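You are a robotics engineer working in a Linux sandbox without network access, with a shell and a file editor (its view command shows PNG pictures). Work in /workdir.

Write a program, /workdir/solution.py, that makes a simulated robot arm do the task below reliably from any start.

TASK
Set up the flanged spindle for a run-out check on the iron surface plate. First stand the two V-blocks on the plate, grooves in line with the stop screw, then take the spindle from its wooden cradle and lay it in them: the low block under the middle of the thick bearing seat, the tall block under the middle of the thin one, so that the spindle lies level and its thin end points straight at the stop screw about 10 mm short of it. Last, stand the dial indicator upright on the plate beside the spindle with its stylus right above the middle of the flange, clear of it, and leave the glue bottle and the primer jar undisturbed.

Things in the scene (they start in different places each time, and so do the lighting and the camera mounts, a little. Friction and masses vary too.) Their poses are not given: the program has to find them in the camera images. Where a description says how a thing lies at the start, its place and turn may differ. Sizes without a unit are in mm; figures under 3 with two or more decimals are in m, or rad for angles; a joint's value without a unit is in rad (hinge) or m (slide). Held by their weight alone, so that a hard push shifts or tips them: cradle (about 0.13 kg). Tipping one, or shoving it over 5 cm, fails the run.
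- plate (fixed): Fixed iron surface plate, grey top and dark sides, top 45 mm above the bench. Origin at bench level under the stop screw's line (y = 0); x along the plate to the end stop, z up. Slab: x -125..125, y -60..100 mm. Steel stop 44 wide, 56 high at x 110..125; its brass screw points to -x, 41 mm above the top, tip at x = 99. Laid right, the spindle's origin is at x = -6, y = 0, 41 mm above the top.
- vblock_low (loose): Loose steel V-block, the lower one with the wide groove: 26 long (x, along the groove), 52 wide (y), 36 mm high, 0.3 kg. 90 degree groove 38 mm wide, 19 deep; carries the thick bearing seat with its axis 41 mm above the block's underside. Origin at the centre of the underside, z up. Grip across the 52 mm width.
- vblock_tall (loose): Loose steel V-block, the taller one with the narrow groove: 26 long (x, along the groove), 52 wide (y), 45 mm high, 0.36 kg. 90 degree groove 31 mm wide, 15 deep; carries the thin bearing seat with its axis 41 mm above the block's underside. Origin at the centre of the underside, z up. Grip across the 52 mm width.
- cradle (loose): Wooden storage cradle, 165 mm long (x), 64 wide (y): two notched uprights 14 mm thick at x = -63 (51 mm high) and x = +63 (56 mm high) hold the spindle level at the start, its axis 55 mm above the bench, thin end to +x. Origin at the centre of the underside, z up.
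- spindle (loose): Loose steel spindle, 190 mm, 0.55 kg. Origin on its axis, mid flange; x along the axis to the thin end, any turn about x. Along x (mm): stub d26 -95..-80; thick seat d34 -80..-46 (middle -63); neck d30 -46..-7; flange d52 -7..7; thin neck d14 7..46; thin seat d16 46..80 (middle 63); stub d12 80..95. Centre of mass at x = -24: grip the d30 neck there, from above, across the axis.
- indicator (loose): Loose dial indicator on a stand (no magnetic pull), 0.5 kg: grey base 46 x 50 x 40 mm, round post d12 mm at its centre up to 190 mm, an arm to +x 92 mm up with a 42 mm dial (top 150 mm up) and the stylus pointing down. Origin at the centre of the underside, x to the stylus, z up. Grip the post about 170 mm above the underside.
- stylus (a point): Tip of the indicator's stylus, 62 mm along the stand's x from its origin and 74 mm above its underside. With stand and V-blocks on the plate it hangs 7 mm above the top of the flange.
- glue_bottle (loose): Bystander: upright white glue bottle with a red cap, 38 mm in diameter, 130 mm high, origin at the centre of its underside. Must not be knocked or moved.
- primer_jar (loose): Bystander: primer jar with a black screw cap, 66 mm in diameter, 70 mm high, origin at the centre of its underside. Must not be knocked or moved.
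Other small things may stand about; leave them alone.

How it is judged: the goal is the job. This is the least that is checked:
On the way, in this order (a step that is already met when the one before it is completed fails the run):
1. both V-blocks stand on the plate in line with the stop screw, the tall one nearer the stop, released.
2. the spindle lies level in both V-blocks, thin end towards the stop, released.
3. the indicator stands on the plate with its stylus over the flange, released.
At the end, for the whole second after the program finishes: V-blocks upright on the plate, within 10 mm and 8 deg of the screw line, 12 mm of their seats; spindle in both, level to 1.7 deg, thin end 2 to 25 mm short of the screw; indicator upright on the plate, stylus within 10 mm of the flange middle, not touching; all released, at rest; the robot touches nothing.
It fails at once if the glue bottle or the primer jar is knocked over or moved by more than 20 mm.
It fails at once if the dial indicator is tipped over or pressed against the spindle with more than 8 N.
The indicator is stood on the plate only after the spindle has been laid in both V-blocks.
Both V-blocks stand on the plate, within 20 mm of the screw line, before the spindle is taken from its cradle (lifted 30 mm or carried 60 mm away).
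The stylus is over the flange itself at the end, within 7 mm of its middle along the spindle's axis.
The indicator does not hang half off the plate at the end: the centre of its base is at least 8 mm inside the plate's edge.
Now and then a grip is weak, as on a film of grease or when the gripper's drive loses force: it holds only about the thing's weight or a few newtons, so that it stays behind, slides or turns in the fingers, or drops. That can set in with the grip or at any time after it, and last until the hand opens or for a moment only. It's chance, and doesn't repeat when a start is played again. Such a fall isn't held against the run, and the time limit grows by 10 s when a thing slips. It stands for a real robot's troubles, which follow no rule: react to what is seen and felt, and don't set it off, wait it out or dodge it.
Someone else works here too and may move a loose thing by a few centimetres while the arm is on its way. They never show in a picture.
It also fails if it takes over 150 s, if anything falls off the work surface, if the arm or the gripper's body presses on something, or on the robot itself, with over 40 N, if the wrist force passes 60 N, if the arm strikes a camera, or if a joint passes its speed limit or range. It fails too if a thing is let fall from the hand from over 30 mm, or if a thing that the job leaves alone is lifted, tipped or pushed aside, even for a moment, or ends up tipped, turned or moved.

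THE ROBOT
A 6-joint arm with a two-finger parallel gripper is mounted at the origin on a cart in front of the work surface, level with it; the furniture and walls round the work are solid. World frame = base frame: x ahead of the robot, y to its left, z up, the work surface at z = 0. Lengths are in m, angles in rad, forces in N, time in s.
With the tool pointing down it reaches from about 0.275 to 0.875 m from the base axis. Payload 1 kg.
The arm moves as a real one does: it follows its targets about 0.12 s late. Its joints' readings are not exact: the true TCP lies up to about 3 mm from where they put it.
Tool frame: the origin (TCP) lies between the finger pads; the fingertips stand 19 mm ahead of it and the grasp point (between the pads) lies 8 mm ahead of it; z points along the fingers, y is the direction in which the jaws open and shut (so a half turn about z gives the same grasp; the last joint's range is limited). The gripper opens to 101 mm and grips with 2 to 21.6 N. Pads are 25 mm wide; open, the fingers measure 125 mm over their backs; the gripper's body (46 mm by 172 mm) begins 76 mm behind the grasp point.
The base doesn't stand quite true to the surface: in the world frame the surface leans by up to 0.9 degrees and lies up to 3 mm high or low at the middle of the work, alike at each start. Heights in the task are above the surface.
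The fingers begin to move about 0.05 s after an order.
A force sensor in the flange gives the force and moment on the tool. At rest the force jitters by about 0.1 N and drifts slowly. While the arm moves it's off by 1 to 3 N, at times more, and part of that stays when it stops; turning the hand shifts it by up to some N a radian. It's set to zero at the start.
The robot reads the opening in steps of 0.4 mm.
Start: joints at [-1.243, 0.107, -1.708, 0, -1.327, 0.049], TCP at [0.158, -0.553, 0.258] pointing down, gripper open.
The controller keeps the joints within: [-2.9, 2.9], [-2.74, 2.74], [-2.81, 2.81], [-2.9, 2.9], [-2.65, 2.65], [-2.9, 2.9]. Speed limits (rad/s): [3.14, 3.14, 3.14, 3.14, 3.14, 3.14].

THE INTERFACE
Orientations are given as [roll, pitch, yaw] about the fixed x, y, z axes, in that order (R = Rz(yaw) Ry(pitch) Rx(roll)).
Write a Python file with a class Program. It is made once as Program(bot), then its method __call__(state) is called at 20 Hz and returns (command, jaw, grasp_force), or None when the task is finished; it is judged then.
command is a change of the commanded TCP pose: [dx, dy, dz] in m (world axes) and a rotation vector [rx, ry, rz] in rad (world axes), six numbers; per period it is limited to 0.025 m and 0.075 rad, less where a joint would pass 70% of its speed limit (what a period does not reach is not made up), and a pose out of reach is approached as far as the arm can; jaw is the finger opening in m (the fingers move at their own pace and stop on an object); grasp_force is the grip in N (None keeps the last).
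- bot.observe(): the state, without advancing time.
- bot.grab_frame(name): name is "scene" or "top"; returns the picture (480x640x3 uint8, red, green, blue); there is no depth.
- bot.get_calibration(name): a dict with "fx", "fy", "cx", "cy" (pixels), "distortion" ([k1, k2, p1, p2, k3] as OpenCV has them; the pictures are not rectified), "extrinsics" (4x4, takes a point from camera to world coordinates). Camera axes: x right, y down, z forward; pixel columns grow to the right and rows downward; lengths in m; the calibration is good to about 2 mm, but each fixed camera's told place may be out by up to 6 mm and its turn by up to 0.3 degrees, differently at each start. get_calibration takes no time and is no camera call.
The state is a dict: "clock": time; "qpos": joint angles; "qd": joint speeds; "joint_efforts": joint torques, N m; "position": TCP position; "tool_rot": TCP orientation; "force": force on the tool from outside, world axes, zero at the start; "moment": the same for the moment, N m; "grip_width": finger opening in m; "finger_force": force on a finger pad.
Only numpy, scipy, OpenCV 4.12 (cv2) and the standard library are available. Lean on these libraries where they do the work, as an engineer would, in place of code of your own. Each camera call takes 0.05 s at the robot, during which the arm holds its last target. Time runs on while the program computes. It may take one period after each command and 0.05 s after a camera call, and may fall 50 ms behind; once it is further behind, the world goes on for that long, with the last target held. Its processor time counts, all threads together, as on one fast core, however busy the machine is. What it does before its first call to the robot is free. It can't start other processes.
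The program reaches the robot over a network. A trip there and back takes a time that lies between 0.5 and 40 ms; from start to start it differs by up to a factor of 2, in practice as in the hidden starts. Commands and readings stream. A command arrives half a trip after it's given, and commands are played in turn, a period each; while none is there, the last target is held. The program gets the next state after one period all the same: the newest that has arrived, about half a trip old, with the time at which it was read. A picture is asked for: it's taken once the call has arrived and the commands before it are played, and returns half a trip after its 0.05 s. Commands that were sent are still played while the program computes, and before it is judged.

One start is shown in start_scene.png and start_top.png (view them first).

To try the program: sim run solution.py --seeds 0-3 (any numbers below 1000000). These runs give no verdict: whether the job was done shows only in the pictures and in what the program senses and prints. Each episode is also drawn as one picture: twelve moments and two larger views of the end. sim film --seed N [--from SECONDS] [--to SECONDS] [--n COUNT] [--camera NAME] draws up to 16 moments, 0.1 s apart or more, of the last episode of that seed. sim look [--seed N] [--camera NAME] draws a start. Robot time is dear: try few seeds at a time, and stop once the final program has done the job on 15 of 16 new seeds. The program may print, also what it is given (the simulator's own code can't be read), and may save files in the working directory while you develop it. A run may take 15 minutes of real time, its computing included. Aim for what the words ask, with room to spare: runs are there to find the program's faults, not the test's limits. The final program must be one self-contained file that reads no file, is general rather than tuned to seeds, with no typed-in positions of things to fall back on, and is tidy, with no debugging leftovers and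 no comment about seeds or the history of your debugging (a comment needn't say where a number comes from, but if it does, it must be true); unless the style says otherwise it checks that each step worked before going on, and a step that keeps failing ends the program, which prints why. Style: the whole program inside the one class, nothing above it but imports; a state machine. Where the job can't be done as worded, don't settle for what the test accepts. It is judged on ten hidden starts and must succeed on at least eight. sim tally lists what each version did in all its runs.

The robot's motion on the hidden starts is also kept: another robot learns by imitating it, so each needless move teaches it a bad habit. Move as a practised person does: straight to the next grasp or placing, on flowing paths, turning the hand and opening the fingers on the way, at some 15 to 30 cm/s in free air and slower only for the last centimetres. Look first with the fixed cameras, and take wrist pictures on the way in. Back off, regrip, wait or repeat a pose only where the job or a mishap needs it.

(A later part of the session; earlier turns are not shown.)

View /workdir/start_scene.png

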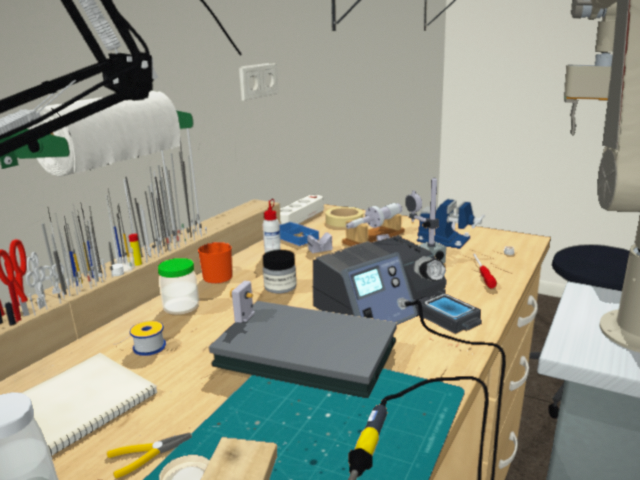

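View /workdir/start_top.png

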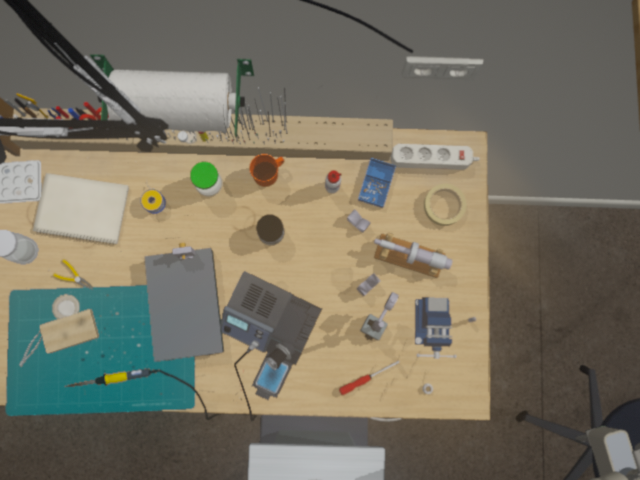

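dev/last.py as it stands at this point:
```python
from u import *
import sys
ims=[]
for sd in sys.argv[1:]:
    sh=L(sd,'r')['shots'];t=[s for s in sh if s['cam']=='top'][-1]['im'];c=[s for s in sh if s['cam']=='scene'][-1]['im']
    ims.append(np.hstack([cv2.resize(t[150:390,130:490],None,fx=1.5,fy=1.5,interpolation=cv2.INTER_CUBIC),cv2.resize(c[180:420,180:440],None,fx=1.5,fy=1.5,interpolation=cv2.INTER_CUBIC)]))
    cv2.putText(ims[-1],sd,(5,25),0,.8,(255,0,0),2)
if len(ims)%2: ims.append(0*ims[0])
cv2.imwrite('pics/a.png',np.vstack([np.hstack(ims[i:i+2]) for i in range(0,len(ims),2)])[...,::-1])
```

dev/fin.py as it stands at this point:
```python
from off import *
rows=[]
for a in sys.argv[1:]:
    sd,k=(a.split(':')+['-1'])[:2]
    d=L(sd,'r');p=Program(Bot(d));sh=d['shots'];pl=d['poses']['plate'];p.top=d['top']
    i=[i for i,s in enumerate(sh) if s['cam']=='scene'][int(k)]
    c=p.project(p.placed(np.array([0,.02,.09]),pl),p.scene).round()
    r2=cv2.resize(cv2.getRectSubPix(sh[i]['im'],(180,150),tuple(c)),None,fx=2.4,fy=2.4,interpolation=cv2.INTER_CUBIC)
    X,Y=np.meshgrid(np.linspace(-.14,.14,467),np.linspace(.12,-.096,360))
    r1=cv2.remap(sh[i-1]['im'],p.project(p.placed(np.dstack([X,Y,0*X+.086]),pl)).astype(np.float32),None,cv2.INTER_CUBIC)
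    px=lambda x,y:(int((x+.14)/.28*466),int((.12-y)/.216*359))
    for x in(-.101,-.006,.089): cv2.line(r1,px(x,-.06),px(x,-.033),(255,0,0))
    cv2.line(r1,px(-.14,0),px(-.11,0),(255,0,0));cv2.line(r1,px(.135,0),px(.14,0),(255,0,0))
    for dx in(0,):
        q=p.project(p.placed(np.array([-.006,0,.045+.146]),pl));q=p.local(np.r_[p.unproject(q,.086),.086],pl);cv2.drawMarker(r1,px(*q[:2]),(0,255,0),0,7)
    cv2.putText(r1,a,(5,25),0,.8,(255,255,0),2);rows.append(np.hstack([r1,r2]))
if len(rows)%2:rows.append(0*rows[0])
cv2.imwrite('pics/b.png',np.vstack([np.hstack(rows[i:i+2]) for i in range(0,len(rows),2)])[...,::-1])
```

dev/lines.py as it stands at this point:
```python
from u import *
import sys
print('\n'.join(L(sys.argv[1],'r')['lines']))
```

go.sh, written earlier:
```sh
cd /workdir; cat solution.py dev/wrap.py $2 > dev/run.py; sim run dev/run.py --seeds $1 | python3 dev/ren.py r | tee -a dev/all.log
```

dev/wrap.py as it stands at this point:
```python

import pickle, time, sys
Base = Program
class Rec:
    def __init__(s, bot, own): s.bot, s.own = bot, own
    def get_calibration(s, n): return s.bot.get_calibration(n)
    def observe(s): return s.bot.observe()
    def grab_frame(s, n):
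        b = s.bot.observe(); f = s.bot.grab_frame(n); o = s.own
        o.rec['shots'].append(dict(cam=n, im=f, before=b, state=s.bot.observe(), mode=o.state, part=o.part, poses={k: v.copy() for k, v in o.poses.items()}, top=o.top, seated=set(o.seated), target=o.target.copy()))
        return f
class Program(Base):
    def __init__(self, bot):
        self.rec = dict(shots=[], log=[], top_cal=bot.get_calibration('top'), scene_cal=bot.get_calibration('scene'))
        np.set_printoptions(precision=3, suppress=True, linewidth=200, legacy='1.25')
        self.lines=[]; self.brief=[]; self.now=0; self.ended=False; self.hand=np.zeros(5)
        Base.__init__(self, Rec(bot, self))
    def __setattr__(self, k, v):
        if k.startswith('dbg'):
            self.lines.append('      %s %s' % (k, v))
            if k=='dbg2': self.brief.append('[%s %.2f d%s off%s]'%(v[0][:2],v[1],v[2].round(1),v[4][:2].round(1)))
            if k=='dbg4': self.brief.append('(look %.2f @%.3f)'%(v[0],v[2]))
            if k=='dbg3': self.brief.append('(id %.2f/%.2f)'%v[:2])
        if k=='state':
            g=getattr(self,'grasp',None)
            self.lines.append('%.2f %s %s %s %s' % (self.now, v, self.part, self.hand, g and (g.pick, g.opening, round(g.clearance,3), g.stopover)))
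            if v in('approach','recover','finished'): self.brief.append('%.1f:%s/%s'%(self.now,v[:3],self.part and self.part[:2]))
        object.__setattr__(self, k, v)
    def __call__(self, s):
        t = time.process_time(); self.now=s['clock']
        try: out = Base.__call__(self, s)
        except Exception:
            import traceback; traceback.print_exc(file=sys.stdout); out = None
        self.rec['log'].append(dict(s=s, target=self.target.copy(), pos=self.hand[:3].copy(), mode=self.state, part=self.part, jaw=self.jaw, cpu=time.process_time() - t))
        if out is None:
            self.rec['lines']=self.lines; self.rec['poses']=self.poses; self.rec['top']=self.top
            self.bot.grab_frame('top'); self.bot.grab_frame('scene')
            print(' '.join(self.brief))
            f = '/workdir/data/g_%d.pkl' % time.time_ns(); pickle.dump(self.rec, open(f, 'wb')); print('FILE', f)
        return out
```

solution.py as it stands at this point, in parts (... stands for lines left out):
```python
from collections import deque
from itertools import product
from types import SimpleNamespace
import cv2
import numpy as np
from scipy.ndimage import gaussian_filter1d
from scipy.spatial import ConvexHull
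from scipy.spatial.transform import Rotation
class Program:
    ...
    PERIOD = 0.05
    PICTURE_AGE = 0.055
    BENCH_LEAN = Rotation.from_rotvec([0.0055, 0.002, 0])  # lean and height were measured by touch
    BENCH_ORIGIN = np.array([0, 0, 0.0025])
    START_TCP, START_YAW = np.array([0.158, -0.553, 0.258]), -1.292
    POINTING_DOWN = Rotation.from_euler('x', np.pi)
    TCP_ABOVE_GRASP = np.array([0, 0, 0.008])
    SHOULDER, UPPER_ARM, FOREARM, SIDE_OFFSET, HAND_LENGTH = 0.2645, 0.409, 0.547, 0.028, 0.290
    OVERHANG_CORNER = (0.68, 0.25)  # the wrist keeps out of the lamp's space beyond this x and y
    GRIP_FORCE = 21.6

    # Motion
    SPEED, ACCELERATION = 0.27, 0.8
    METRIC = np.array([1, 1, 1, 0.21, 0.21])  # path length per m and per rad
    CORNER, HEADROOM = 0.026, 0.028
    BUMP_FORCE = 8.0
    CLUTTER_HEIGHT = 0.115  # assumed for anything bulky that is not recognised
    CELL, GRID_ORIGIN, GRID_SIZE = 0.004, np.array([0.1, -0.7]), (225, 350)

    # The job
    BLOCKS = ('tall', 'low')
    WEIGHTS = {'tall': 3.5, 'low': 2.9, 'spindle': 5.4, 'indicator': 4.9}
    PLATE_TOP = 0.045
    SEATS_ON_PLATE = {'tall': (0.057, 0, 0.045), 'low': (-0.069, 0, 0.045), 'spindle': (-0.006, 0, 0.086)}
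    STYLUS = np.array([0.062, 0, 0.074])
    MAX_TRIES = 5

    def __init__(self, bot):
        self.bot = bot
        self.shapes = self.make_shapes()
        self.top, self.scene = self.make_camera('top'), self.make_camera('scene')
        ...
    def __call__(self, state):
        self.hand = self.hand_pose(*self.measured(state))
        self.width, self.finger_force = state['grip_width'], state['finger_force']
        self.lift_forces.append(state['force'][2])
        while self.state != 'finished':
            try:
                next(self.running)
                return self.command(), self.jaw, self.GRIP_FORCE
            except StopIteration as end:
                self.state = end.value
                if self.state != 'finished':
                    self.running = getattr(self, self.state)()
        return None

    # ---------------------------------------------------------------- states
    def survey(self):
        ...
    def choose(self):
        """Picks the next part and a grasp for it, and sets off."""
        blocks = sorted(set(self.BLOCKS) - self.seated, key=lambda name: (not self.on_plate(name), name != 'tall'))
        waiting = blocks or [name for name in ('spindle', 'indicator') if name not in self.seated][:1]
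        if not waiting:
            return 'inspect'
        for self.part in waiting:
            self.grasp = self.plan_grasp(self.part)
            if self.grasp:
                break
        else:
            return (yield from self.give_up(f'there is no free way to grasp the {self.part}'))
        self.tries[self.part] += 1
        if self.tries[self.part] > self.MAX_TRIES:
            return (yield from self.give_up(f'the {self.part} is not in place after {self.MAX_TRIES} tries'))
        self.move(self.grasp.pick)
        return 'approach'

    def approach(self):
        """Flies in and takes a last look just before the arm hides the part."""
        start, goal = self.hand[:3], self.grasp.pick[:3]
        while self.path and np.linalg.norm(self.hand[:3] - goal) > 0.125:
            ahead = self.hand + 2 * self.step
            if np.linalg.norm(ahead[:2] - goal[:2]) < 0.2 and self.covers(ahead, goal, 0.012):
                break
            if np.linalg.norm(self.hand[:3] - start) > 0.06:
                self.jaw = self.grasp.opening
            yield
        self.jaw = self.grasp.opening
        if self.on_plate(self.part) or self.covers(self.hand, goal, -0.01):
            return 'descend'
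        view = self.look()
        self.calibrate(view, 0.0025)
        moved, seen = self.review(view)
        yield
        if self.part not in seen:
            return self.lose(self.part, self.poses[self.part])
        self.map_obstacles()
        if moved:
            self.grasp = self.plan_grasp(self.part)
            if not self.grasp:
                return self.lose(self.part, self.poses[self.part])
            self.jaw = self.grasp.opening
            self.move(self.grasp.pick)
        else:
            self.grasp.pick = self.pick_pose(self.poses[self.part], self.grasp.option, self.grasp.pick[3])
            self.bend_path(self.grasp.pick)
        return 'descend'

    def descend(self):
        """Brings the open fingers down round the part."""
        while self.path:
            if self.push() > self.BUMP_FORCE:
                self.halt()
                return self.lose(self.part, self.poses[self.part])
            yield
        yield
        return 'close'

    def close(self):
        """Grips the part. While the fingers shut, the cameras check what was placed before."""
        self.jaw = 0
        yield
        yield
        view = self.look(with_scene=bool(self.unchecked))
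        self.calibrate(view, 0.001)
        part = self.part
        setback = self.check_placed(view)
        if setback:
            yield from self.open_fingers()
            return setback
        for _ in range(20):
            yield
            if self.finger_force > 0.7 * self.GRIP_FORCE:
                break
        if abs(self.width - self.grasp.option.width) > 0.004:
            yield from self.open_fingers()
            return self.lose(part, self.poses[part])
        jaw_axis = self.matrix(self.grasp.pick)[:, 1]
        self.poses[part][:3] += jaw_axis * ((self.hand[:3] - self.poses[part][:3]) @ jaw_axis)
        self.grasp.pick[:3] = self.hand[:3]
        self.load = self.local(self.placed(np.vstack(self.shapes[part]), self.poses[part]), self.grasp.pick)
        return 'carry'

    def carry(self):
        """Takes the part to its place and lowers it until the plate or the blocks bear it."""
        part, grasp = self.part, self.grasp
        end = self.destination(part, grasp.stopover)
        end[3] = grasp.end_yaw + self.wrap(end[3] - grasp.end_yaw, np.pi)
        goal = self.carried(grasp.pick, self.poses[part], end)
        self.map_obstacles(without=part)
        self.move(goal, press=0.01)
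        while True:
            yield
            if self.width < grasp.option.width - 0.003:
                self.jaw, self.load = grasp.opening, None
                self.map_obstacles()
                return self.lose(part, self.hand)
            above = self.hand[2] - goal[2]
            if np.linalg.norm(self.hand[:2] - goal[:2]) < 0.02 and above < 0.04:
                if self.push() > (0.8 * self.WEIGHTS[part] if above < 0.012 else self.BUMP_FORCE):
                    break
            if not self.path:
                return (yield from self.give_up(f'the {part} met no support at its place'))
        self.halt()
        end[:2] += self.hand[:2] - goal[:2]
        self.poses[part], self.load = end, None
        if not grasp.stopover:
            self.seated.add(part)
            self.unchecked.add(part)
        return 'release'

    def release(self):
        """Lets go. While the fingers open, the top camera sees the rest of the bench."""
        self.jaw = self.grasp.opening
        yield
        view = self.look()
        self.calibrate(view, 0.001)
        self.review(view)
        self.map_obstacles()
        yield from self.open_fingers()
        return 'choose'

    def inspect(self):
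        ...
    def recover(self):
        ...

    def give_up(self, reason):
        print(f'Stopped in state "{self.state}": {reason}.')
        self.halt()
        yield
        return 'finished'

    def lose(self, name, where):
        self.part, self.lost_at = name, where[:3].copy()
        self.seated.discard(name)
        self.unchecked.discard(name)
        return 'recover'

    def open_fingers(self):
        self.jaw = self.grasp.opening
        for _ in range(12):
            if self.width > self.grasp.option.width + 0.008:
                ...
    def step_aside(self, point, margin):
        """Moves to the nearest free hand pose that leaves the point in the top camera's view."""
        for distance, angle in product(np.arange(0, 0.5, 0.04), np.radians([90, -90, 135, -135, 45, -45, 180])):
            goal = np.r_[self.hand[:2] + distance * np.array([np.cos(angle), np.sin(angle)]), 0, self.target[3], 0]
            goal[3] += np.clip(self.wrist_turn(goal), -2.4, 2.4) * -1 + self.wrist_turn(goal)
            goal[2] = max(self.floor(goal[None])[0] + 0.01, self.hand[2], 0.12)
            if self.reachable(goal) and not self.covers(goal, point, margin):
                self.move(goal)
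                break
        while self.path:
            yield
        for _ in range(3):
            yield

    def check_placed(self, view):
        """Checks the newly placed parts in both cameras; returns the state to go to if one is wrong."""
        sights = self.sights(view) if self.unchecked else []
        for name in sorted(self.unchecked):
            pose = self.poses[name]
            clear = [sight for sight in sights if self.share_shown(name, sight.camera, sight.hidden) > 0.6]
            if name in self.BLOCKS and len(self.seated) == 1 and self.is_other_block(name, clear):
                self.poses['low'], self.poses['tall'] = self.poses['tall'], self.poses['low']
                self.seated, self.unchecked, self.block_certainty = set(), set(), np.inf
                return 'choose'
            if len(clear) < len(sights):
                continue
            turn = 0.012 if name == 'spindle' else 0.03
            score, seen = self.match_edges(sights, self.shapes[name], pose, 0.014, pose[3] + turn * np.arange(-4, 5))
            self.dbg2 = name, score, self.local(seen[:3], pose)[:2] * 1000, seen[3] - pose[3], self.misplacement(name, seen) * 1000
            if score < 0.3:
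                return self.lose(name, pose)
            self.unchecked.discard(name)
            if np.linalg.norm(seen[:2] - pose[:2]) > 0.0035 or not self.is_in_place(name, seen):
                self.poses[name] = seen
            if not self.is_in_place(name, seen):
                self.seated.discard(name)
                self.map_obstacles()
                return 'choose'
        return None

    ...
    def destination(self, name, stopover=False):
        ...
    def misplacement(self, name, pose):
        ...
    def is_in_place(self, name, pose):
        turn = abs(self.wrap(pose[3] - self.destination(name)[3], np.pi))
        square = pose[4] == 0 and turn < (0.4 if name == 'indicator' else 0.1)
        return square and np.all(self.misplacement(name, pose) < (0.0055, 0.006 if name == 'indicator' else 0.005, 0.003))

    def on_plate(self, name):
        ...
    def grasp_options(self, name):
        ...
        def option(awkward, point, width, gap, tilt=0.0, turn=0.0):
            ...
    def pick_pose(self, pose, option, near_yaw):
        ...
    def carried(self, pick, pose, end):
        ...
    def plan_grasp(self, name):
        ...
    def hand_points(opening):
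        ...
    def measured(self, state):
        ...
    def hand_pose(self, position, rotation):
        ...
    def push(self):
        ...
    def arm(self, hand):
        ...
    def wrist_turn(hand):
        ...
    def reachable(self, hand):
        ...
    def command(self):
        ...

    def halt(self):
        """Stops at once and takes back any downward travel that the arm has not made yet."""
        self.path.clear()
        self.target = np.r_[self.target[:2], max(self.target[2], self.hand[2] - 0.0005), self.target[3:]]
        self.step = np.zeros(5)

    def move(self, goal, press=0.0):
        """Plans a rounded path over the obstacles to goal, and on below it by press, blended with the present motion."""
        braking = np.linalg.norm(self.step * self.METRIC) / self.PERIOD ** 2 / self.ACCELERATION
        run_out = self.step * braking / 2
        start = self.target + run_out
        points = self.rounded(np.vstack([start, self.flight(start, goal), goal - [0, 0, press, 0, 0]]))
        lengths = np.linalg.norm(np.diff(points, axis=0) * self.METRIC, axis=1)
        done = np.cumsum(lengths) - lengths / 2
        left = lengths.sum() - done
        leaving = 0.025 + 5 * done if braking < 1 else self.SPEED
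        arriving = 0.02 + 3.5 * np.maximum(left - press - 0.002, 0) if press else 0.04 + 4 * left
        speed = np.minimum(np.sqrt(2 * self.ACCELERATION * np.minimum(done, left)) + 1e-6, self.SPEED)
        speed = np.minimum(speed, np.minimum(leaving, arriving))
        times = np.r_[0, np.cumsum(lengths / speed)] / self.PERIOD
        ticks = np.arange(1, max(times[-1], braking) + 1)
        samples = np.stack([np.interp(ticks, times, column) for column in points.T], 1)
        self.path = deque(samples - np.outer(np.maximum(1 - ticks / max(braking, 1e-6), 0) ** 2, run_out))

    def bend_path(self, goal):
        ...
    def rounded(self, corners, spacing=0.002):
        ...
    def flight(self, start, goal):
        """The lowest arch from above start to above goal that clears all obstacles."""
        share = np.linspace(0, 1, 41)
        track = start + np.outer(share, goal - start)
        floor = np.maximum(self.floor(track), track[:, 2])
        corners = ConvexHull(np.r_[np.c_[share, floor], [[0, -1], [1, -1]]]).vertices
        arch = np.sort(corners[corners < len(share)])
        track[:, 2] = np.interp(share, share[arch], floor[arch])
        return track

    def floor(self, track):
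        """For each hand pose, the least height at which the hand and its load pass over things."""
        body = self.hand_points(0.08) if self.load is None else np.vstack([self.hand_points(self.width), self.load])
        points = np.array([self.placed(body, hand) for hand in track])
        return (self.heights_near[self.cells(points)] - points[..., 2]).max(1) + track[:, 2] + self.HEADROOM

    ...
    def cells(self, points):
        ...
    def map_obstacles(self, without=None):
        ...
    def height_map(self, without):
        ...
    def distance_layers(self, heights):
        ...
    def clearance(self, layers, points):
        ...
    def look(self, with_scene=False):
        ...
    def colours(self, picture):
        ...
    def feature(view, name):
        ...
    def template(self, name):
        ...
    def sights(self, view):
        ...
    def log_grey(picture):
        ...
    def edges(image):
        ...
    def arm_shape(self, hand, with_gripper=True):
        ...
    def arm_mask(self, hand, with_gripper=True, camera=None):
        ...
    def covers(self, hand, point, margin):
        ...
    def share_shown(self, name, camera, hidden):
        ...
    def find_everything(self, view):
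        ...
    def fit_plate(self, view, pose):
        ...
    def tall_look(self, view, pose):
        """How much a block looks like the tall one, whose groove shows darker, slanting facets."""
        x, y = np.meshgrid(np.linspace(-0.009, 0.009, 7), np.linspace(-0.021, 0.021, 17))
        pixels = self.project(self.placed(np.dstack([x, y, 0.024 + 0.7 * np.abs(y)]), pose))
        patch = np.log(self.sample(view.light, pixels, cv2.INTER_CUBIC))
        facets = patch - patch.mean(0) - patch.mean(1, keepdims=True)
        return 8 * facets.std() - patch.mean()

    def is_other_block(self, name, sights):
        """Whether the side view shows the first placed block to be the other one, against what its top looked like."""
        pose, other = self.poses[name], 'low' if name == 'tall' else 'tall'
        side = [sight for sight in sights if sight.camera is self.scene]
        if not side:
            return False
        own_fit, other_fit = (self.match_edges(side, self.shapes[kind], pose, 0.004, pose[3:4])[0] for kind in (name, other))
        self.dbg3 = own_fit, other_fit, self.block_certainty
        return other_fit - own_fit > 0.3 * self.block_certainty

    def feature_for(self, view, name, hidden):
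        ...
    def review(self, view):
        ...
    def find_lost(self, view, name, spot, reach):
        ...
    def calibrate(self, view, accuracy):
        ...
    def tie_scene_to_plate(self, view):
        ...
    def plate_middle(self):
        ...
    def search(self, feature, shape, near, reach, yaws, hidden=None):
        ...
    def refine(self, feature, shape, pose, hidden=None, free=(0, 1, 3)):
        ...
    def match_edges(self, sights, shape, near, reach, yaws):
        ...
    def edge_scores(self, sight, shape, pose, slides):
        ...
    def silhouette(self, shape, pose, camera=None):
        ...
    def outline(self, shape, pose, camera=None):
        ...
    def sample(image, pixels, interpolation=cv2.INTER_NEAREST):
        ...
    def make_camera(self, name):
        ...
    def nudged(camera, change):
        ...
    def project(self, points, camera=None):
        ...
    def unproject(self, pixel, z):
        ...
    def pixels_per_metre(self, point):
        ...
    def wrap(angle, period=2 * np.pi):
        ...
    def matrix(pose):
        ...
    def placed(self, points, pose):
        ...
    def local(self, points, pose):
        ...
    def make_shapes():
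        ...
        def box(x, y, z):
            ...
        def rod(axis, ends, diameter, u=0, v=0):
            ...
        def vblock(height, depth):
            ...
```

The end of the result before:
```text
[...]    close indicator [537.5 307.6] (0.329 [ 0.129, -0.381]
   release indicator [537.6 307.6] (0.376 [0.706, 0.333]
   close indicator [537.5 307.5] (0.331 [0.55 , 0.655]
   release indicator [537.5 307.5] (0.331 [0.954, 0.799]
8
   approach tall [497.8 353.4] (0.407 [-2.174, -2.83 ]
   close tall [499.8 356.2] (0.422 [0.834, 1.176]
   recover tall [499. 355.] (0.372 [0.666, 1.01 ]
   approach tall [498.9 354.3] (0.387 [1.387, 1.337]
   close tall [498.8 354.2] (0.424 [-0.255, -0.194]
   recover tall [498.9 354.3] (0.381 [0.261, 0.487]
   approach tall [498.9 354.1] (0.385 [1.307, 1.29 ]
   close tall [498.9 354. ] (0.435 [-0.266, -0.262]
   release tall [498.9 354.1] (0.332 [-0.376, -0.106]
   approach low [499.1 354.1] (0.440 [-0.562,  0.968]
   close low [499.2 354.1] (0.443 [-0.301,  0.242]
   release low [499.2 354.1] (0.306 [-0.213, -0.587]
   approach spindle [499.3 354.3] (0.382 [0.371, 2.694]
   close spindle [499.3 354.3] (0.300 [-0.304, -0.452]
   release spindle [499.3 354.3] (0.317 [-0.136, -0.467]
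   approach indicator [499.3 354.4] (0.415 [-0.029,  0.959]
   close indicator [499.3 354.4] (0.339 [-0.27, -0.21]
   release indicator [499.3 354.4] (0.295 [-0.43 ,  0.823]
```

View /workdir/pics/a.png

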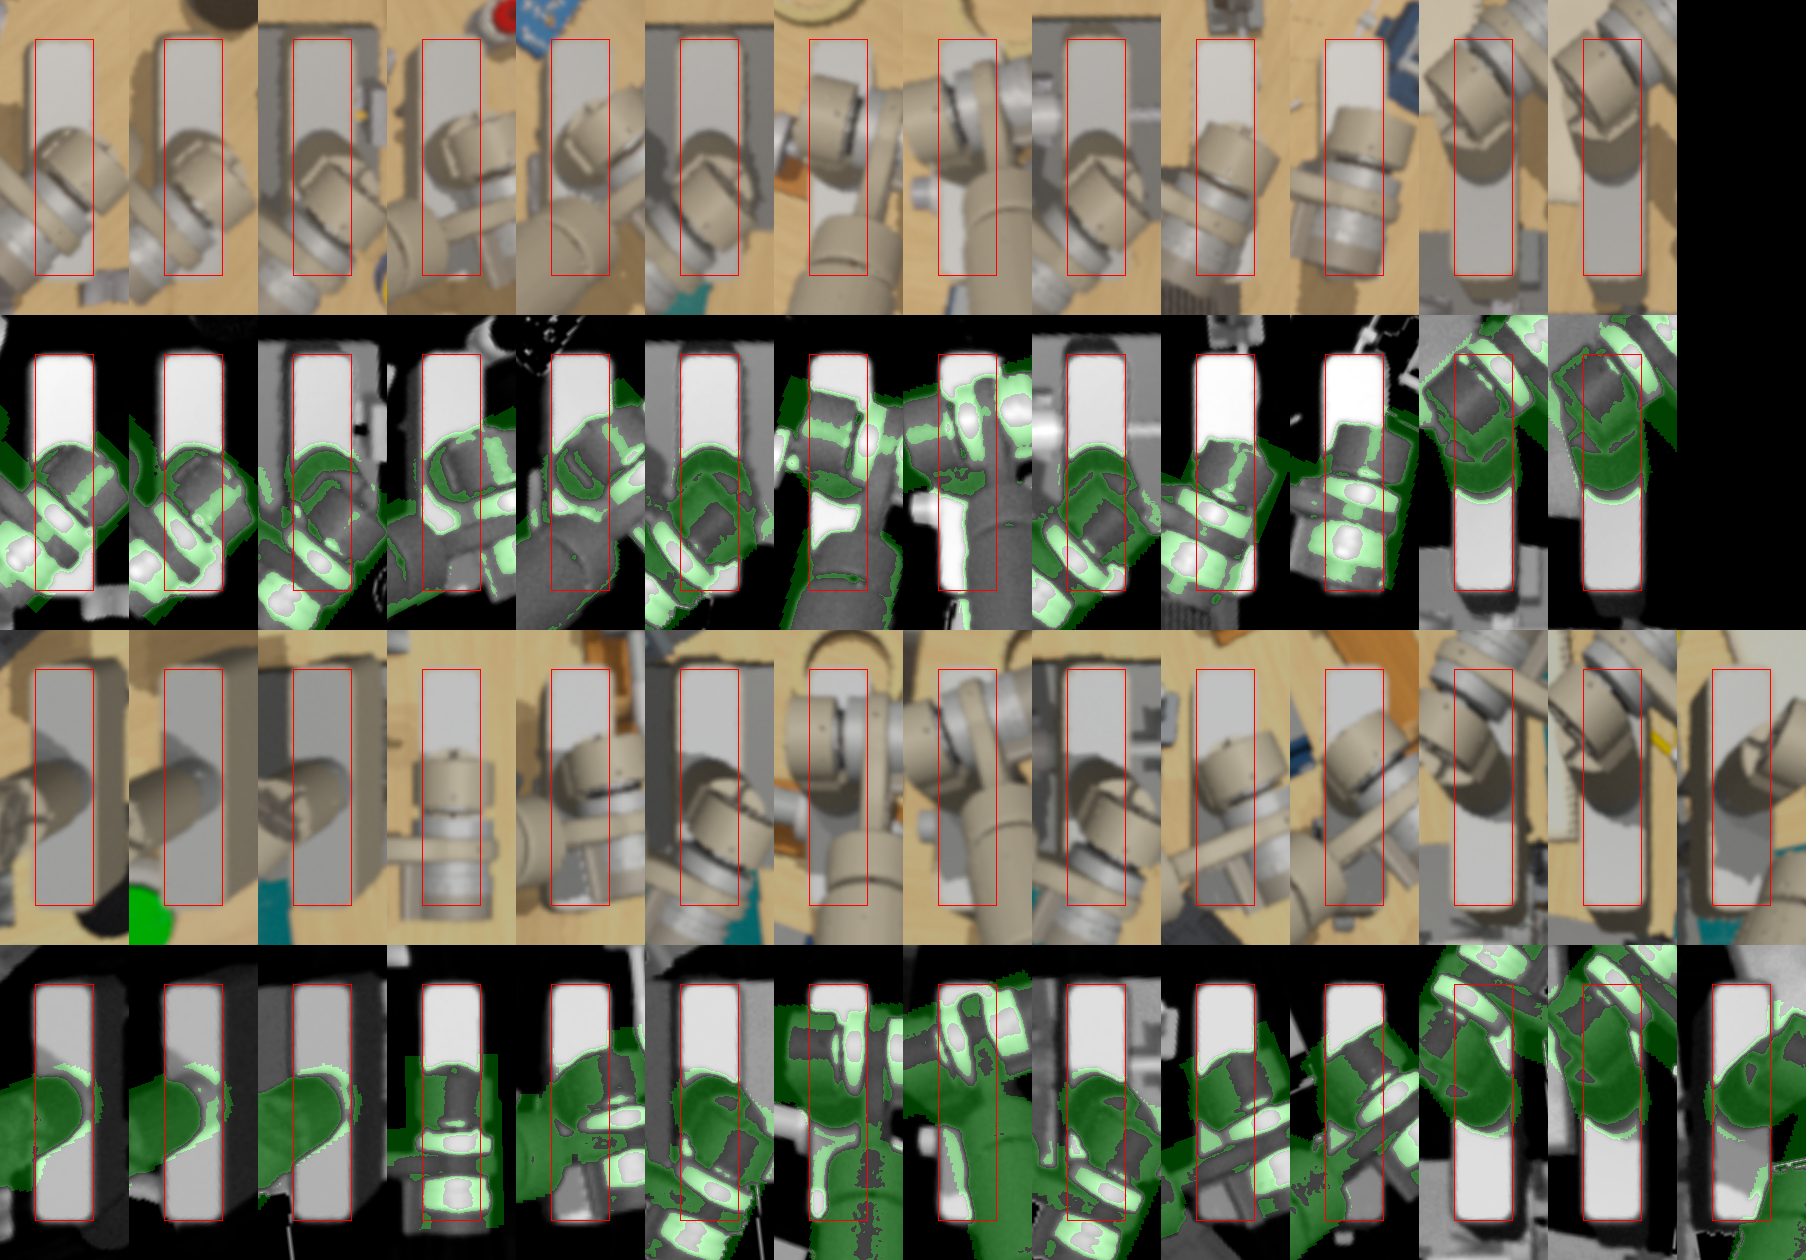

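```bash
cd /workdir; python3 - <<'E'
s=open('solution.py').read()
def rep(a,b,n=1):
    global s
    assert s.count(a)>=1,a
    s=s.replace(a,b)
rep('''            ahead = self.hand + 2 * self.step
            if np.linalg.norm(ahead[:2] - goal[:2]) < 0.2 and self.covers(ahead, goal, 0.012):''','''            ahead = self.hand + self.step
            if np.linalg.norm(ahead[:2] - goal[:2]) < 0.2 and self.covers(ahead, goal, 0.006):''')
a=s.index("        while True:\n            yield\n            if self.width <");b=s.index("        self.halt()\n        end[:2]")
s=s[:a]+'''        trimmed = False
        while True:
            yield
            if self.has_dropped():
                return self.lose(part, self.hand)
            if self.finger_force < 0.7 * self.GRIP_FORCE and np.linalg.norm(self.hand[:3] - grasp.pick[:3]) < 0.03:
                return 'regrip'
            above = self.hand[2] - goal[2]
            if np.linalg.norm(self.hand[:2] - goal[:2]) < 0.02 and above < 0.04 and self.step[2] < 0:
                if self.push() > (0.8 * self.WEIGHTS[part] if above < 0.012 else self.BUMP_FORCE):
                    break
                if above < 0.01 and self.path and not trimmed:
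                    self.bend_path(self.path[-1] + np.r_[self.target[:2] - self.hand[:2], 0, 0, 0])
                    trimmed = True
            if not self.path:
                return (yield from self.give_up(f'the {part} met no support at its place'))
'''+s[b:]
rep('''    def release(self):''','''    def regrip(self):
        """The grip has lost force just after lift-off: sets the part back and opens, to grip afresh."""
        self.target, self.step = self.hand.copy(), np.zeros(5)
        self.move(self.grasp.pick, straight=True)
        while self.path and self.push() < self.BUMP_FORCE:
            yield
            if self.has_dropped():
                return self.lose(self.part, self.hand)
        self.halt()
        yield
        yield
        self.load = None
        self.map_obstacles()
        yield from self.open_fingers()
        if self.out_of_tries():
            return (yield from self.give_up(f'the grip on the {self.part} keeps failing'))
        self.move(self.grasp.pick, straight=True)
        return 'descend'

    def release(self):''')
rep('''        self.tries[self.part] += 1
        if self.tries[self.part] > self.MAX_TRIES:
''','''        if self.out_of_tries():
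''')
rep('''    def lose(self, name, where):
        self.part, self.lost_at = name, where[:3].copy()
        self.seated.discard(name)
        self.unchecked.discard(name)
''','''    def out_of_tries(self):
        self.tries[self.part] += 1
        return self.tries[self.part] > self.MAX_TRIES

    def has_dropped(self):
        return self.width < self.grasp.option.width - 0.003

    def lose(self, name, where):
        """Notes that the part is no longer where it was thought to be, but somewhere near where."""
        self.part, self.lost_at = name, where[:3].copy()
        self.jaw, self.load = self.grasp.opening, None
        self.seated.discard(name)
        self.unchecked.discard(name)
        self.map_obstacles()
''')
rep("            goal[3] += np.clip(self.wrist_turn(goal), -2.4, 2.4) * -1 + self.wrist_turn(goal)\n","            goal[3] += self.wrist_turn(goal) - np.clip(self.wrist_turn(goal), -2.4, 2.4)\n")
rep("goal[2] = max(self.floor(goal[None])[0] + 0.01, self.hand[2], 0.12)","goal[2] = max(self.floor(goal[None])[0], self.hand[2], 0.12)")
a=s.index("            turn = 0.012 if name");b=s.index("        return None\n\n    # ---------------------------------------------------------------- where")
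s=s[:a]+'''            score, seen = self.measure(sights, name)
            if name == 'indicator':
                self.poses['spindle'] = self.measure(sights, 'spindle')[1]
            self.dbg2 = name, score, self.local(seen[:3], pose)[:2] * 1000, seen[3] - pose[3], self.misplacement(name, seen) * 1000
            if score < 0.3:
                return self.lose(name, pose)
            self.unchecked.discard(name)
            if not self.is_in_place(name, seen):
                self.poses[name] = seen
                self.seated.discard(name)
                self.map_obstacles()
                return 'choose'
            # Across the jaws the hand knows best where it left a part; along them the cameras know as much.
            error = self.local(seen[:3], pose)
            pose[:3] = seen[:3] if np.linalg.norm(error) > 0.005 else self.placed(error * [0.5, 0, 0], pose)
'''+s[b:]
rep('''    def is_other_block(''','''    def measure(self, sights, name):
        """Score and pose of a part on the plate, close to where it is thought to be."""
        pose, turn = self.poses[name], 0.012 if name == 'spindle' else 0.03
        return self.match_edges(sights, self.shapes[name], pose, 0.014, pose[3] + turn * np.arange(-4, 5))

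    def is_other_block(''')
rep('''        square = pose[4] == 0 and turn < (0.4 if name == 'indicator' else 0.1)
        return square and np.all(self.misplacement(name, pose) < (0.0055, 0.006 if name == 'indicator' else 0.005, 0.003))
''','''        along, across, angle = self.TOLERANCES[name]
        return pose[4] == 0 and turn < angle and np.all(self.misplacement(name, pose) < (along, across, 0.003))
''')
rep('''    STYLUS = np''','''    # how far a placed part may be seen off its place: along the plate, across it, turned
    TOLERANCES = {'tall': (0.0075, 0.006, 0.1), 'low': (0.0075, 0.006, 0.1),
                  'spindle': (0.006, 0.008, 0.08), 'indicator': (0.005, 0.0065, 0.4)}
    STYLUS = np''')
rep("def move(self, goal, press=0.0):","def move(self, goal, press=0.0, straight=False):")
rep("        points = self.rounded(np.vstack([start, self.flight(start, goal), goal - [0, 0, press, 0, 0]]))","        between = start if straight else self.flight(start, goal)\n        points = self.rounded(np.vstack([start, between, goal - [0, 0, press, 0, 0]]))")
rep('''        floor = np.maximum(self.floor(track), track[:, 2])
''','''        floor = np.maximum(self.floor(track), track[:, 2] + (0 if self.load is None else self.LIFT))
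''')
rep("    CORNER, HEADROOM = 0.026, 0.028","    CORNER, HEADROOM, LIFT = 0.026, 0.028, 0.05")
rep('''        body = self.hand_points(0.08) if self.load is None else np.vstack([self.hand_points(self.width), self.load])
''','''        body = [self.hand_points(opening) for opening in (0.012, 0.08)]
        body = np.vstack(body if self.load is None else [*body, self.load])
''')
rep("        part = self.part\n        setback","        setback")
rep('''            return self.lose(part, self.poses[part])
        jaw_axis = self.matrix(self.grasp.pick)[:, 1]
        self.poses[part][:3] += jaw_axis * ((self.hand[:3] - self.poses[part][:3]) @ jaw_axis)
        self.grasp.pick[:3] = self.hand[:3]
        self.load = self.local(self.placed(np.vstack(self.shapes[part]), self.poses[part]), self.grasp.pick)
''','''            return self.lose(self.part, self.poses[self.part])
        pose, pick = self.poses[self.part], self.grasp.pick
        pick[:3] = self.hand[:3]
        jaw_axis = self.matrix(pick)[:, 1]
        pose[:3] += jaw_axis * ((pick[:3] - pose[:3]) @ jaw_axis)
        self.load = self.local(self.placed(np.vstack(self.shapes[self.part]), pose), pick)
''')
open('solution.py','w').write(s)
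E
sed -i "s/if v in('approach','recover','finished')/if v in('approach','recover','regrip','finished')/" dev/wrap.py
cat > dev/inj.py <<'E'
    def command(self):
        if self.state=='carry' and self.part==WHAT and not getattr(self,'injected',0):
            if not hasattr(self,'n0') :
                self.n0=len(self.path); self.frac=np.random.default_rng(int(abs(self.poses['plate'][0])*1e4)//10).uniform(LO,HI)
            if len(self.path)<self.n0*self.frac: self.jaw=self.grasp.option.width+0.006; self.k=getattr(self,'k',0)+1
            if getattr(self,'k',0)>3: self.jaw=0; self.injected=1
        return Base.command(self)
E
sed "s/WHAT/'tall'/;s/LO,HI/.35,.8/" dev/inj.py > dev/x2.py; bash dev/go.sh 12-16 dev/x2.py | grep -v drawn
```

```text
seed 12: ran (36.58 s, 0.6 s of it while the program computed)
  peaks (forces smoothed over 0.04 s; joint_speed as a share of its limit): {'wrist_N': 6.54, 'joint_speed': 0.45}
  printed:
    0.0:app/ta (look 0.41 @0.228) 6.6:rec/ta (look 0.72 @0.269) 7.7:app/ta (look 0.50 @0.178) 13.2:app/lo (look 0.77 @0.136) (id 0.67/0.76) [ta 0.75 d[ 3.  -0.8] off[4.6 0.2]] 19.0:app/sp (look 0.44 @0.128) [lo 0.65 d[ 2.5 -1.7] off[2.2 2.4]] 27.1:app/in (look 0.74 @0.249) [sp 0.53 d[-2.9  3.7] off[0.3 6. ]] [in 0.47 d[3.4 0.7] off[0.8 5.1]] 34.9:fin/in
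seed 13: ran (16.8 s, 0.43 s of it while the program computed)
  peaks (forces smoothed over 0.04 s; joint_speed as a share of its limit): {'wrist_N': 4.25, 'joint_speed': 0.28}; upsets: ['vblock_low was moved 32 mm at 2.8 s']
  printed:
    Stopped in state "choose": there is no free way to grasp the tall.
    0.0:app/ta (look 0.52 @0.211) 6.9:rec/ta (look 0.77 @0.253) 7.8:app/lo (look 0.82 @0.140) 15.4:fin/ta
seed 14: ran (35.52 s, 0.48 s of it while the program computed)
  peaks (forces smoothed over 0.04 s; joint_speed as a share of its limit): {'wrist_N': 8.11, 'joint_speed': 0.42}
  printed:
    0.0:app/ta (look 0.42 @0.179) 5.9:rec/ta (look 0.78 @0.227) 6.8:app/ta (look 0.79 @0.143) 11.6:app/lo (look 0.79 @0.146) (id 0.69/0.42) [ta 0.59 d[ 2.5 -6.1] off[2.2 5.2]] 17.8:app/sp (look 0.47 @0.123) [lo 0.90 d[-1.5 -0.4] off[0.5 0.3]] 25.9:app/in (look 0.56 @0.252) [sp 0.76 d[ 0.4 -2.2] off[1.6 2.4]] [in 0.68 d[-0.5 -2.8] off[1.2 3.2]] 33.9:fin/in
seed 15: ran (14.26 s, 0.42 s of it while the program computed)
  peaks (forces smoothed over 0.04 s; joint_speed as a share of its limit): {'wrist_N': 4.21, 'joint_speed': 0.25}
  printed:
    Stopped in state "choose": there is no free way to grasp the tall.
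    0.0:app/ta (look 0.65 @0.141) 6.1:rec/ta (look 0.77 @0.187) 7.0:app/lo (look 0.65 @0.143) 12.8:fin/ta
seed 16: ran (14.74 s, 0.41 s of it while the program computed)
  peaks (forces smoothed over 0.04 s; joint_speed as a share of its limit): {'wrist_N': 5.67, 'joint_speed': 0.33}; upsets: ['vblock_low was moved 20 mm at 5.4 s']
  printed:
    Stopped in state "choose": there is no free way to grasp the tall.
    0.0:app/ta (look 0.48 @0.145) 6.6:rec/ta (look 0.54 @0.197) 7.5:app/lo (look 0.57 @0.141) 13.3:fin/ta
5 run
```

```bash
cd /workdir; python3 dev/last.py 13 15 16; python3 dev/fin.py 12 14; for s in 12 13 15 16; do python3 dev/lines.py $s | grep -A2 dbg5 | cut -c1-420; done;  python3 dev/lines.py 12 | cut -c1-200 | head -50
```

View /workdir/pics/a.png

View /workdir/pics/b.png

```text
      dbg5 [[(0.6887067556381226, array([0.558, 0.096, 0.   , 0.91 , 0.   ])), (0.5001450777053833, array([0.572, 0.109, 0.013, 3.64 , 1.571])), (0.010873612947762012, array([ 0.719, -0.046,  0.   ,  2.528,  0.   ]))]]
      dbg4 (0.7175890207290649, array([ 4.951, -2.272,  0.   ,  0.   ,  0.   ]), 0.2686920682776518)
7.74 choose tall [ 0.633  0.285  0.179 -0.413 -0.004] (array([ 0.719, -0.027,  0.028, -0.763, -0.62 ]), 0.06999999999999999, 0.004, False)
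      dbg5 [[(0.44449350237846375, array([0.585, 0.202, 0.   , 1.17 , 0.   ])), (0.7529879808425903, array([0.566, 0.206, 0.013, 5.33 , 1.571])), (0.01713968627154827, array([0.656, 0.105, 0.   , 1.072, 0.   ]))]]
      dbg4 (0.7669047713279724, array([0., 0., 0., 0., 0.]), 0.2526922380029437)
7.83 choose tall [ 0.614  0.401  0.165 -0.469 -0.   ] (array([ 0.675,  0.109,  0.028, -2.02 , -0.   ]), 0.08199999999999999, 0.02, False)
      dbg5 [[(0.5933128595352173, array([0.572, 0.145, 0.   , 2.47 , 0.   ])), (0.7719094753265381, array([0.565, 0.164, 0.013, 5.2  , 1.571])), (0.023868165910243988, array([0.631, 0.082, 0.   , 1.635, 0.   ]))]]
      dbg4 (0.7729711532592773, array([0., 0., 0., 0., 0.]), 0.18703746408928087)
6.98 choose tall [ 0.542  0.249  0.178 -0.906  0.001] (array([ 0.611,  0.077,  0.028, -1.657,  0.25 ]), 0.08199999999999999, 0.014, False)
      dbg5 [[(0.4807581305503845, array([0.531, 0.225, 0.   , 0.91 , 0.   ])), (0.5391900539398193, array([0.551, 0.21 , 0.013, 2.86 , 1.571])), (0.023503681644797325, array([ 0.585, -0.12 ,  0.   ,  0.885,  0.   ]))]]
      dbg4 (0.5447382926940918, array([0., 0., 0., 0., 0.]), 0.19708053099365916)
7.47 choose tall [ 0.634  0.288  0.172 -0.005 -0.002] (array([ 0.603, -0.141,  0.028,  0.735,  0.   ]), 0.08199999999999999, 0.044, False)
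0.00 survey None [0. 0. 0. 0. 0.] None
0.00 choose None [ 0.158 -0.551  0.245 -1.293  0.003] None
0.00 approach tall [ 0.158 -0.551  0.245 -1.293  0.003] (array([ 0.718, -0.02 ,  0.028, -0.763, -0.62 ]), 0.06999999999999999, 0.004, False)
      dbg (0.32665765285491943, array([-0.474,  6.665]), 1.1749289450588702)
      dbg4 (0.4055247902870178, array([  0.062,  -2.467,   0.   , 100.   ,   0.   ]), 0.2276398378549465)
3.42 descend tall [ 0.638 -0.093  0.183 -0.837 -0.529] (array([ 0.719, -0.026,  0.028, -0.763, -0.62 ]), 0.06999999999999999, 0.004, False)
4.58 close tall [ 0.72  -0.025  0.032 -0.763 -0.62 ] (array([ 0.719, -0.026,  0.028, -0.763, -0.62 ]), 0.06999999999999999, 0.004, False)
      dbg (0.3178867995738983, array([-0.079, -0.21 ]), 0.006841837518277847)
4.84 carry tall [ 0.719 -0.027  0.028 -0.763 -0.621] (array([ 0.719, -0.027,  0.028, -0.763, -0.62 ]), 0.06999999999999999, 0.004, False)
6.59 recover tall [ 0.633  0.165  0.179 -0.469 -0.624] (array([ 0.719, -0.027,  0.028, -0.763, -0.62 ]), 0.06999999999999999, 0.004, False)
      dbg (0.46139129996299744, array([ 0.155, -0.989]), 0.39772646615270346)
      dbg5 [[(0.6887067556381226, array([0.558, 0.096, 0.   , 0.91 , 0.   ])), (0.5001450777053833, array([0.572, 0.109, 0.013, 3.64 , 1.571])), (0.010873612947762012, array([ 0.719, -0.046,  0.   ,  
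      dbg4 (0.7175890207290649, array([ 4.951, -2.272,  0.   ,  0.   ,  0.   ]), 0.2686920682776518)
7.74 choose tall [ 0.633  0.285  0.179 -0.413 -0.004] (array([ 0.719, -0.027,  0.028, -0.763, -0.62 ]), 0.06999999999999999, 0.004, False)
7.74 approach tall [ 0.633  0.285  0.179 -0.413 -0.004] (array([ 0.552,  0.101,  0.026, -0.725,  0.25 ]), 0.044, 0.004, False)
      dbg (0.39317670464515686, array([-0.583, -2.002]), 0.6204789812193465)
      dbg4 (0.49716055393218994, array([ 5.011, -4.703,  0.   ,  0.   ,  0.   ]), 0.1779117813508371)
9.04 descend tall [ 0.571  0.139  0.162 -0.658  0.189] (array([ 0.552,  0.102,  0.026, -0.725,  0.25 ]), 0.044, 0.004, False)
9.89 close tall [ 0.553  0.102  0.03  -0.725  0.249] (array([ 0.552,  0.102,  0.026, -0.725,  0.25 ]), 0.044, 0.004, False)
      dbg (0.3922613561153412, array([ 0.225, -0.661]), 0.3152023324195829)
10.16 carry tall [ 0.552  0.101  0.026 -0.726  0.25 ] (array([ 0.552,  0.101,  0.026, -0.725,  0.25 ]), 0.044, 0.004, False)
13.06 release tall [ 0.551  0.34   0.071 -1.761  0.25 ] (array([ 0.552,  0.101,  0.026, -0.725,  0.25 ]), 0.044, 0.004, False)
      dbg (0.38281509280204773, array([1.831, 0.174]), 2.108302778213639)
13.22 choose tall [ 0.553  0.341  0.072 -1.76   0.253] (array([ 0.552,  0.101,  0.026, -0.725,  0.25 ]), 0.044, 0.004, False)
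13.22 approach low [ 0.553  0.341  0.072 -1.76   0.253] (array([ 0.677,  0.14 ,  0.025, -1.79 , -0.   ]), 0.08199999999999999, 0.016, False)
      dbg (0.46005377173423767, array([ 1.859, -1.263]), 0.7471035778510595)
      dbg4 (0.767182469367981, array([2.448, 2.563, 0.   , 0.   , 0.   ]), 0.13641944065716105)
14.59 descend low [ 0.647  0.187  0.1   -1.786  0.06 ] (array([ 0.677,  0.14 ,  0.025, -1.79 , -0.   ]), 0.08199999999999999, 0.016, False)
15.24 close low [ 0.678  0.141  0.029 -1.789  0.001] (array([ 0.677,  0.14 ,  0.025, -1.79 , -0.   ]), 0.08199999999999999, 0.016, False)
      dbg (0.44765761494636536, array([ 1.565, -0.233]), 1.830610329202341)
      dbg3 (0.6680844, 0.764287, 0.8144354)
      dbg2 ('tall', 0.7534889, array([ 3.014, -0.846]), 0.0, array([4.563, 0.187, 0.   ]))
15.57 carry low [ 0.677  0.14   0.025 -1.79   0.   ] (array([ 0.677,  0.14 ,  0.025, -1.79 , -0.   ]), 0.08199999999999999, 0.016, False)
18.82 release low [ 0.426  0.365  0.071 -0.19  -0.002] (array([ 0.677,  0.14 ,  0.025, -1.79 , -0.   ]), 0.08199999999999999, 0.016, False)
      dbg (0.24999168515205383, array([0.094, 0.521]), 0.17349418206987027)
19.03 choose low [ 0.425  0.365  0.07  -0.19  -0.002] (array([ 0.677,  0.14 ,  0.025, -1.79 , -0.   ]), 0.08199999999999999, 0.016, False)
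19.03 approach spindle [ 0.425  0.365  0.07  -0.19  -0.002] (array([ 0.594, -0.301,  0.052,  0.921,  0.   ]), 0.05, 0.015, False)
      dbg (0.40977177023887634, array([ 0.923, -1.469]), 0.4088394941475011)
      dbg4 (0.4361380636692047, array([-0., -0.,  0.,  0.,  0.]), 0.1279976746373892)
22.00 descend spindle [ 0.573 -0.217  0.134  0.773 -0.   ] (array([ 0.594, -0.301,  0.052,  0.921,  0.   ]), 0.05, 0.015, False)
22.80 close spindle [ 0.595 -0.301  0.057  0.921 -0.   ] (array([ 0.594, -0.301,  0.052,  0.921,  0.   ]), 0.05, 0.015, False)
      dbg (0.4482674300670624, array([ 0.61 , -0.331]), 0.2265779715752731)
      dbg2 ('low', 0.650466, array([ 2.459, -1.666]), 0.029999999999999805, array([2.178, 2.428, 0.   ]))
23.08 carry spindle [ 0.595 -0.301  0.053  0.922 -0.   ] (array([ 0.595, -0.301,  0.053,  0.921,  0.   ]), 0.05, 0.015, False)
26.88 release spindle [ 0.467  0.359  0.092 -0.187 -0.007] (array([ 0.595, -0.301,  0.053,  0.921,  0.   ]), 0.05, 0.015, False)
      dbg (0.25737062096595764, array([-0.417, -0.117]), 0.14359291513843433)
27.05 choose spindle [ 0.464  0.358  0.09  -0.191  0.   ] (array([ 0.595, -0.301,  0.053,  0.921,  0.   ]), 0.05, 0.015, False)
27.05 approach indicator [ 0.464  0.358  0.09  -0.191  0.   ] (array([ 0.423, -0.063,  0.169, -0.868,  0.   ]), 0.05, 0.057, False)
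      dbg (0.4333452582359314, array([-1.215, -0.831]), 0.3341541260933281)
      dbg4 (0.7389586567878723, array([0., 0., 0., 0., 0.]), 0.24888149329427856)
```

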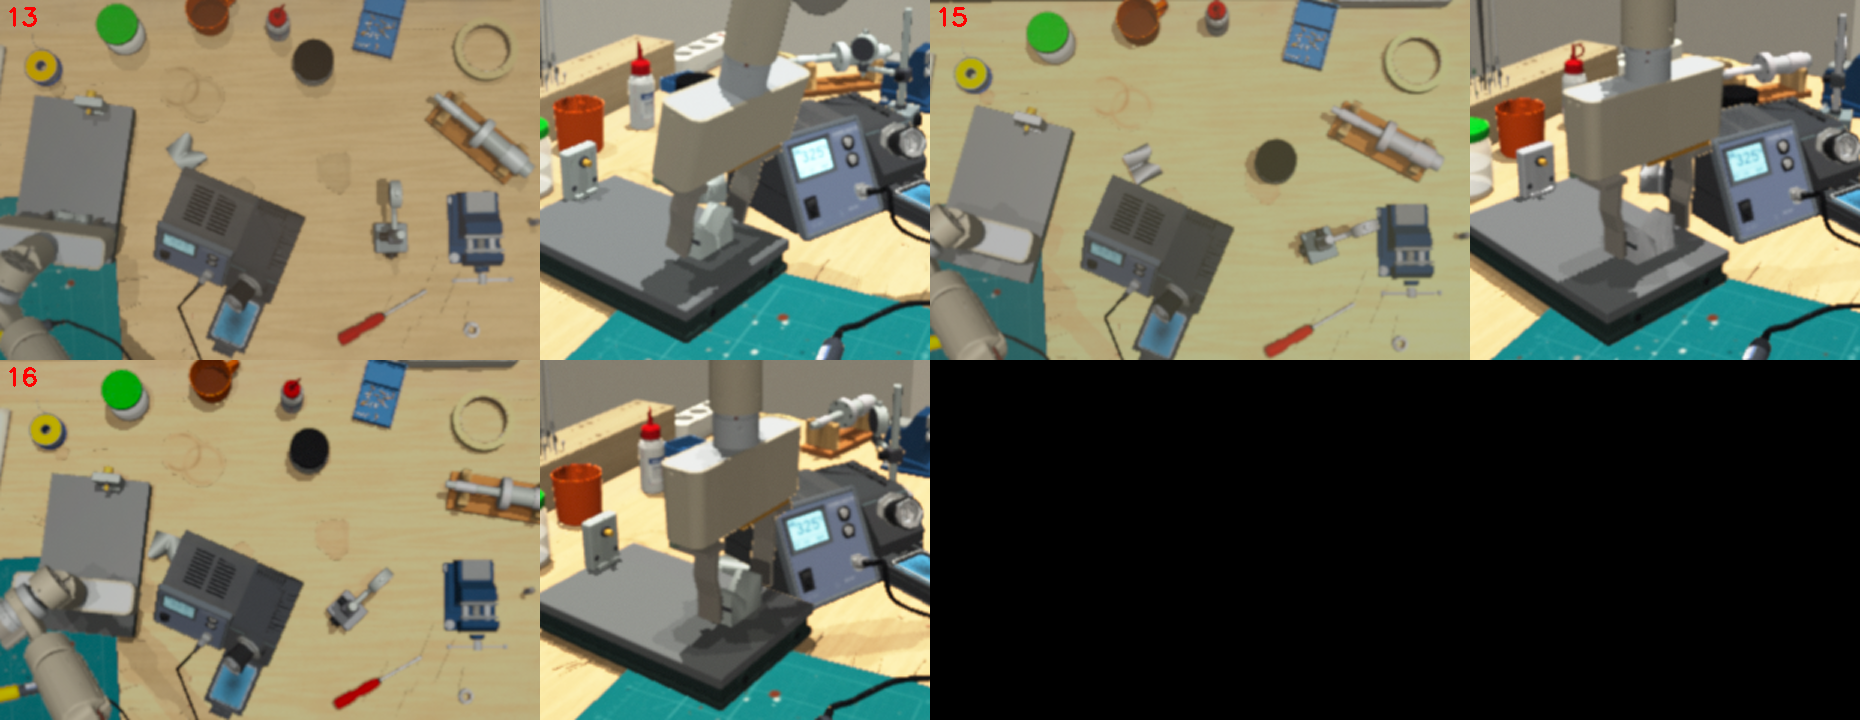

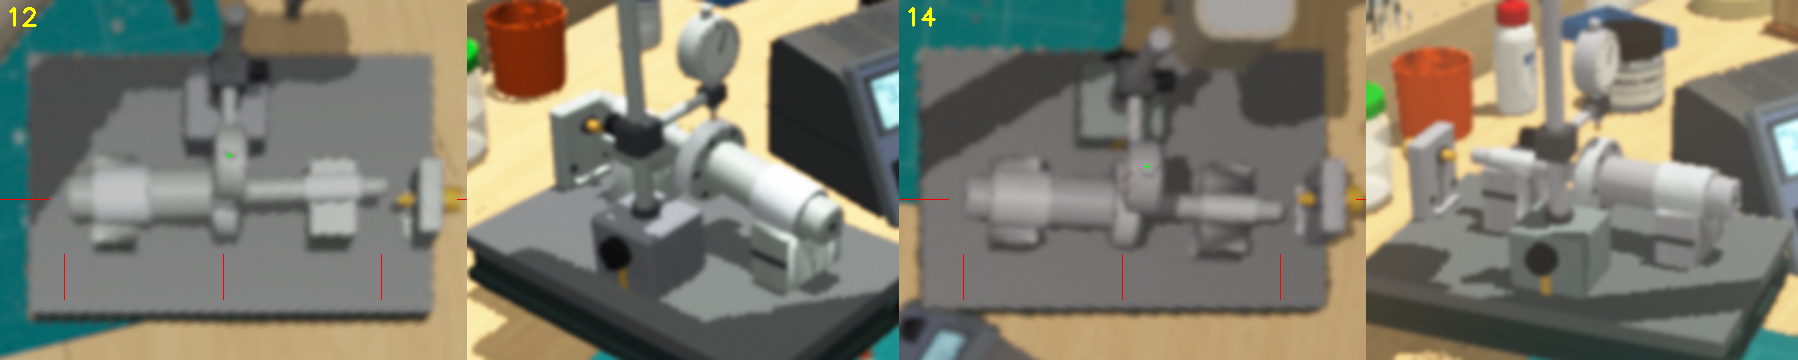

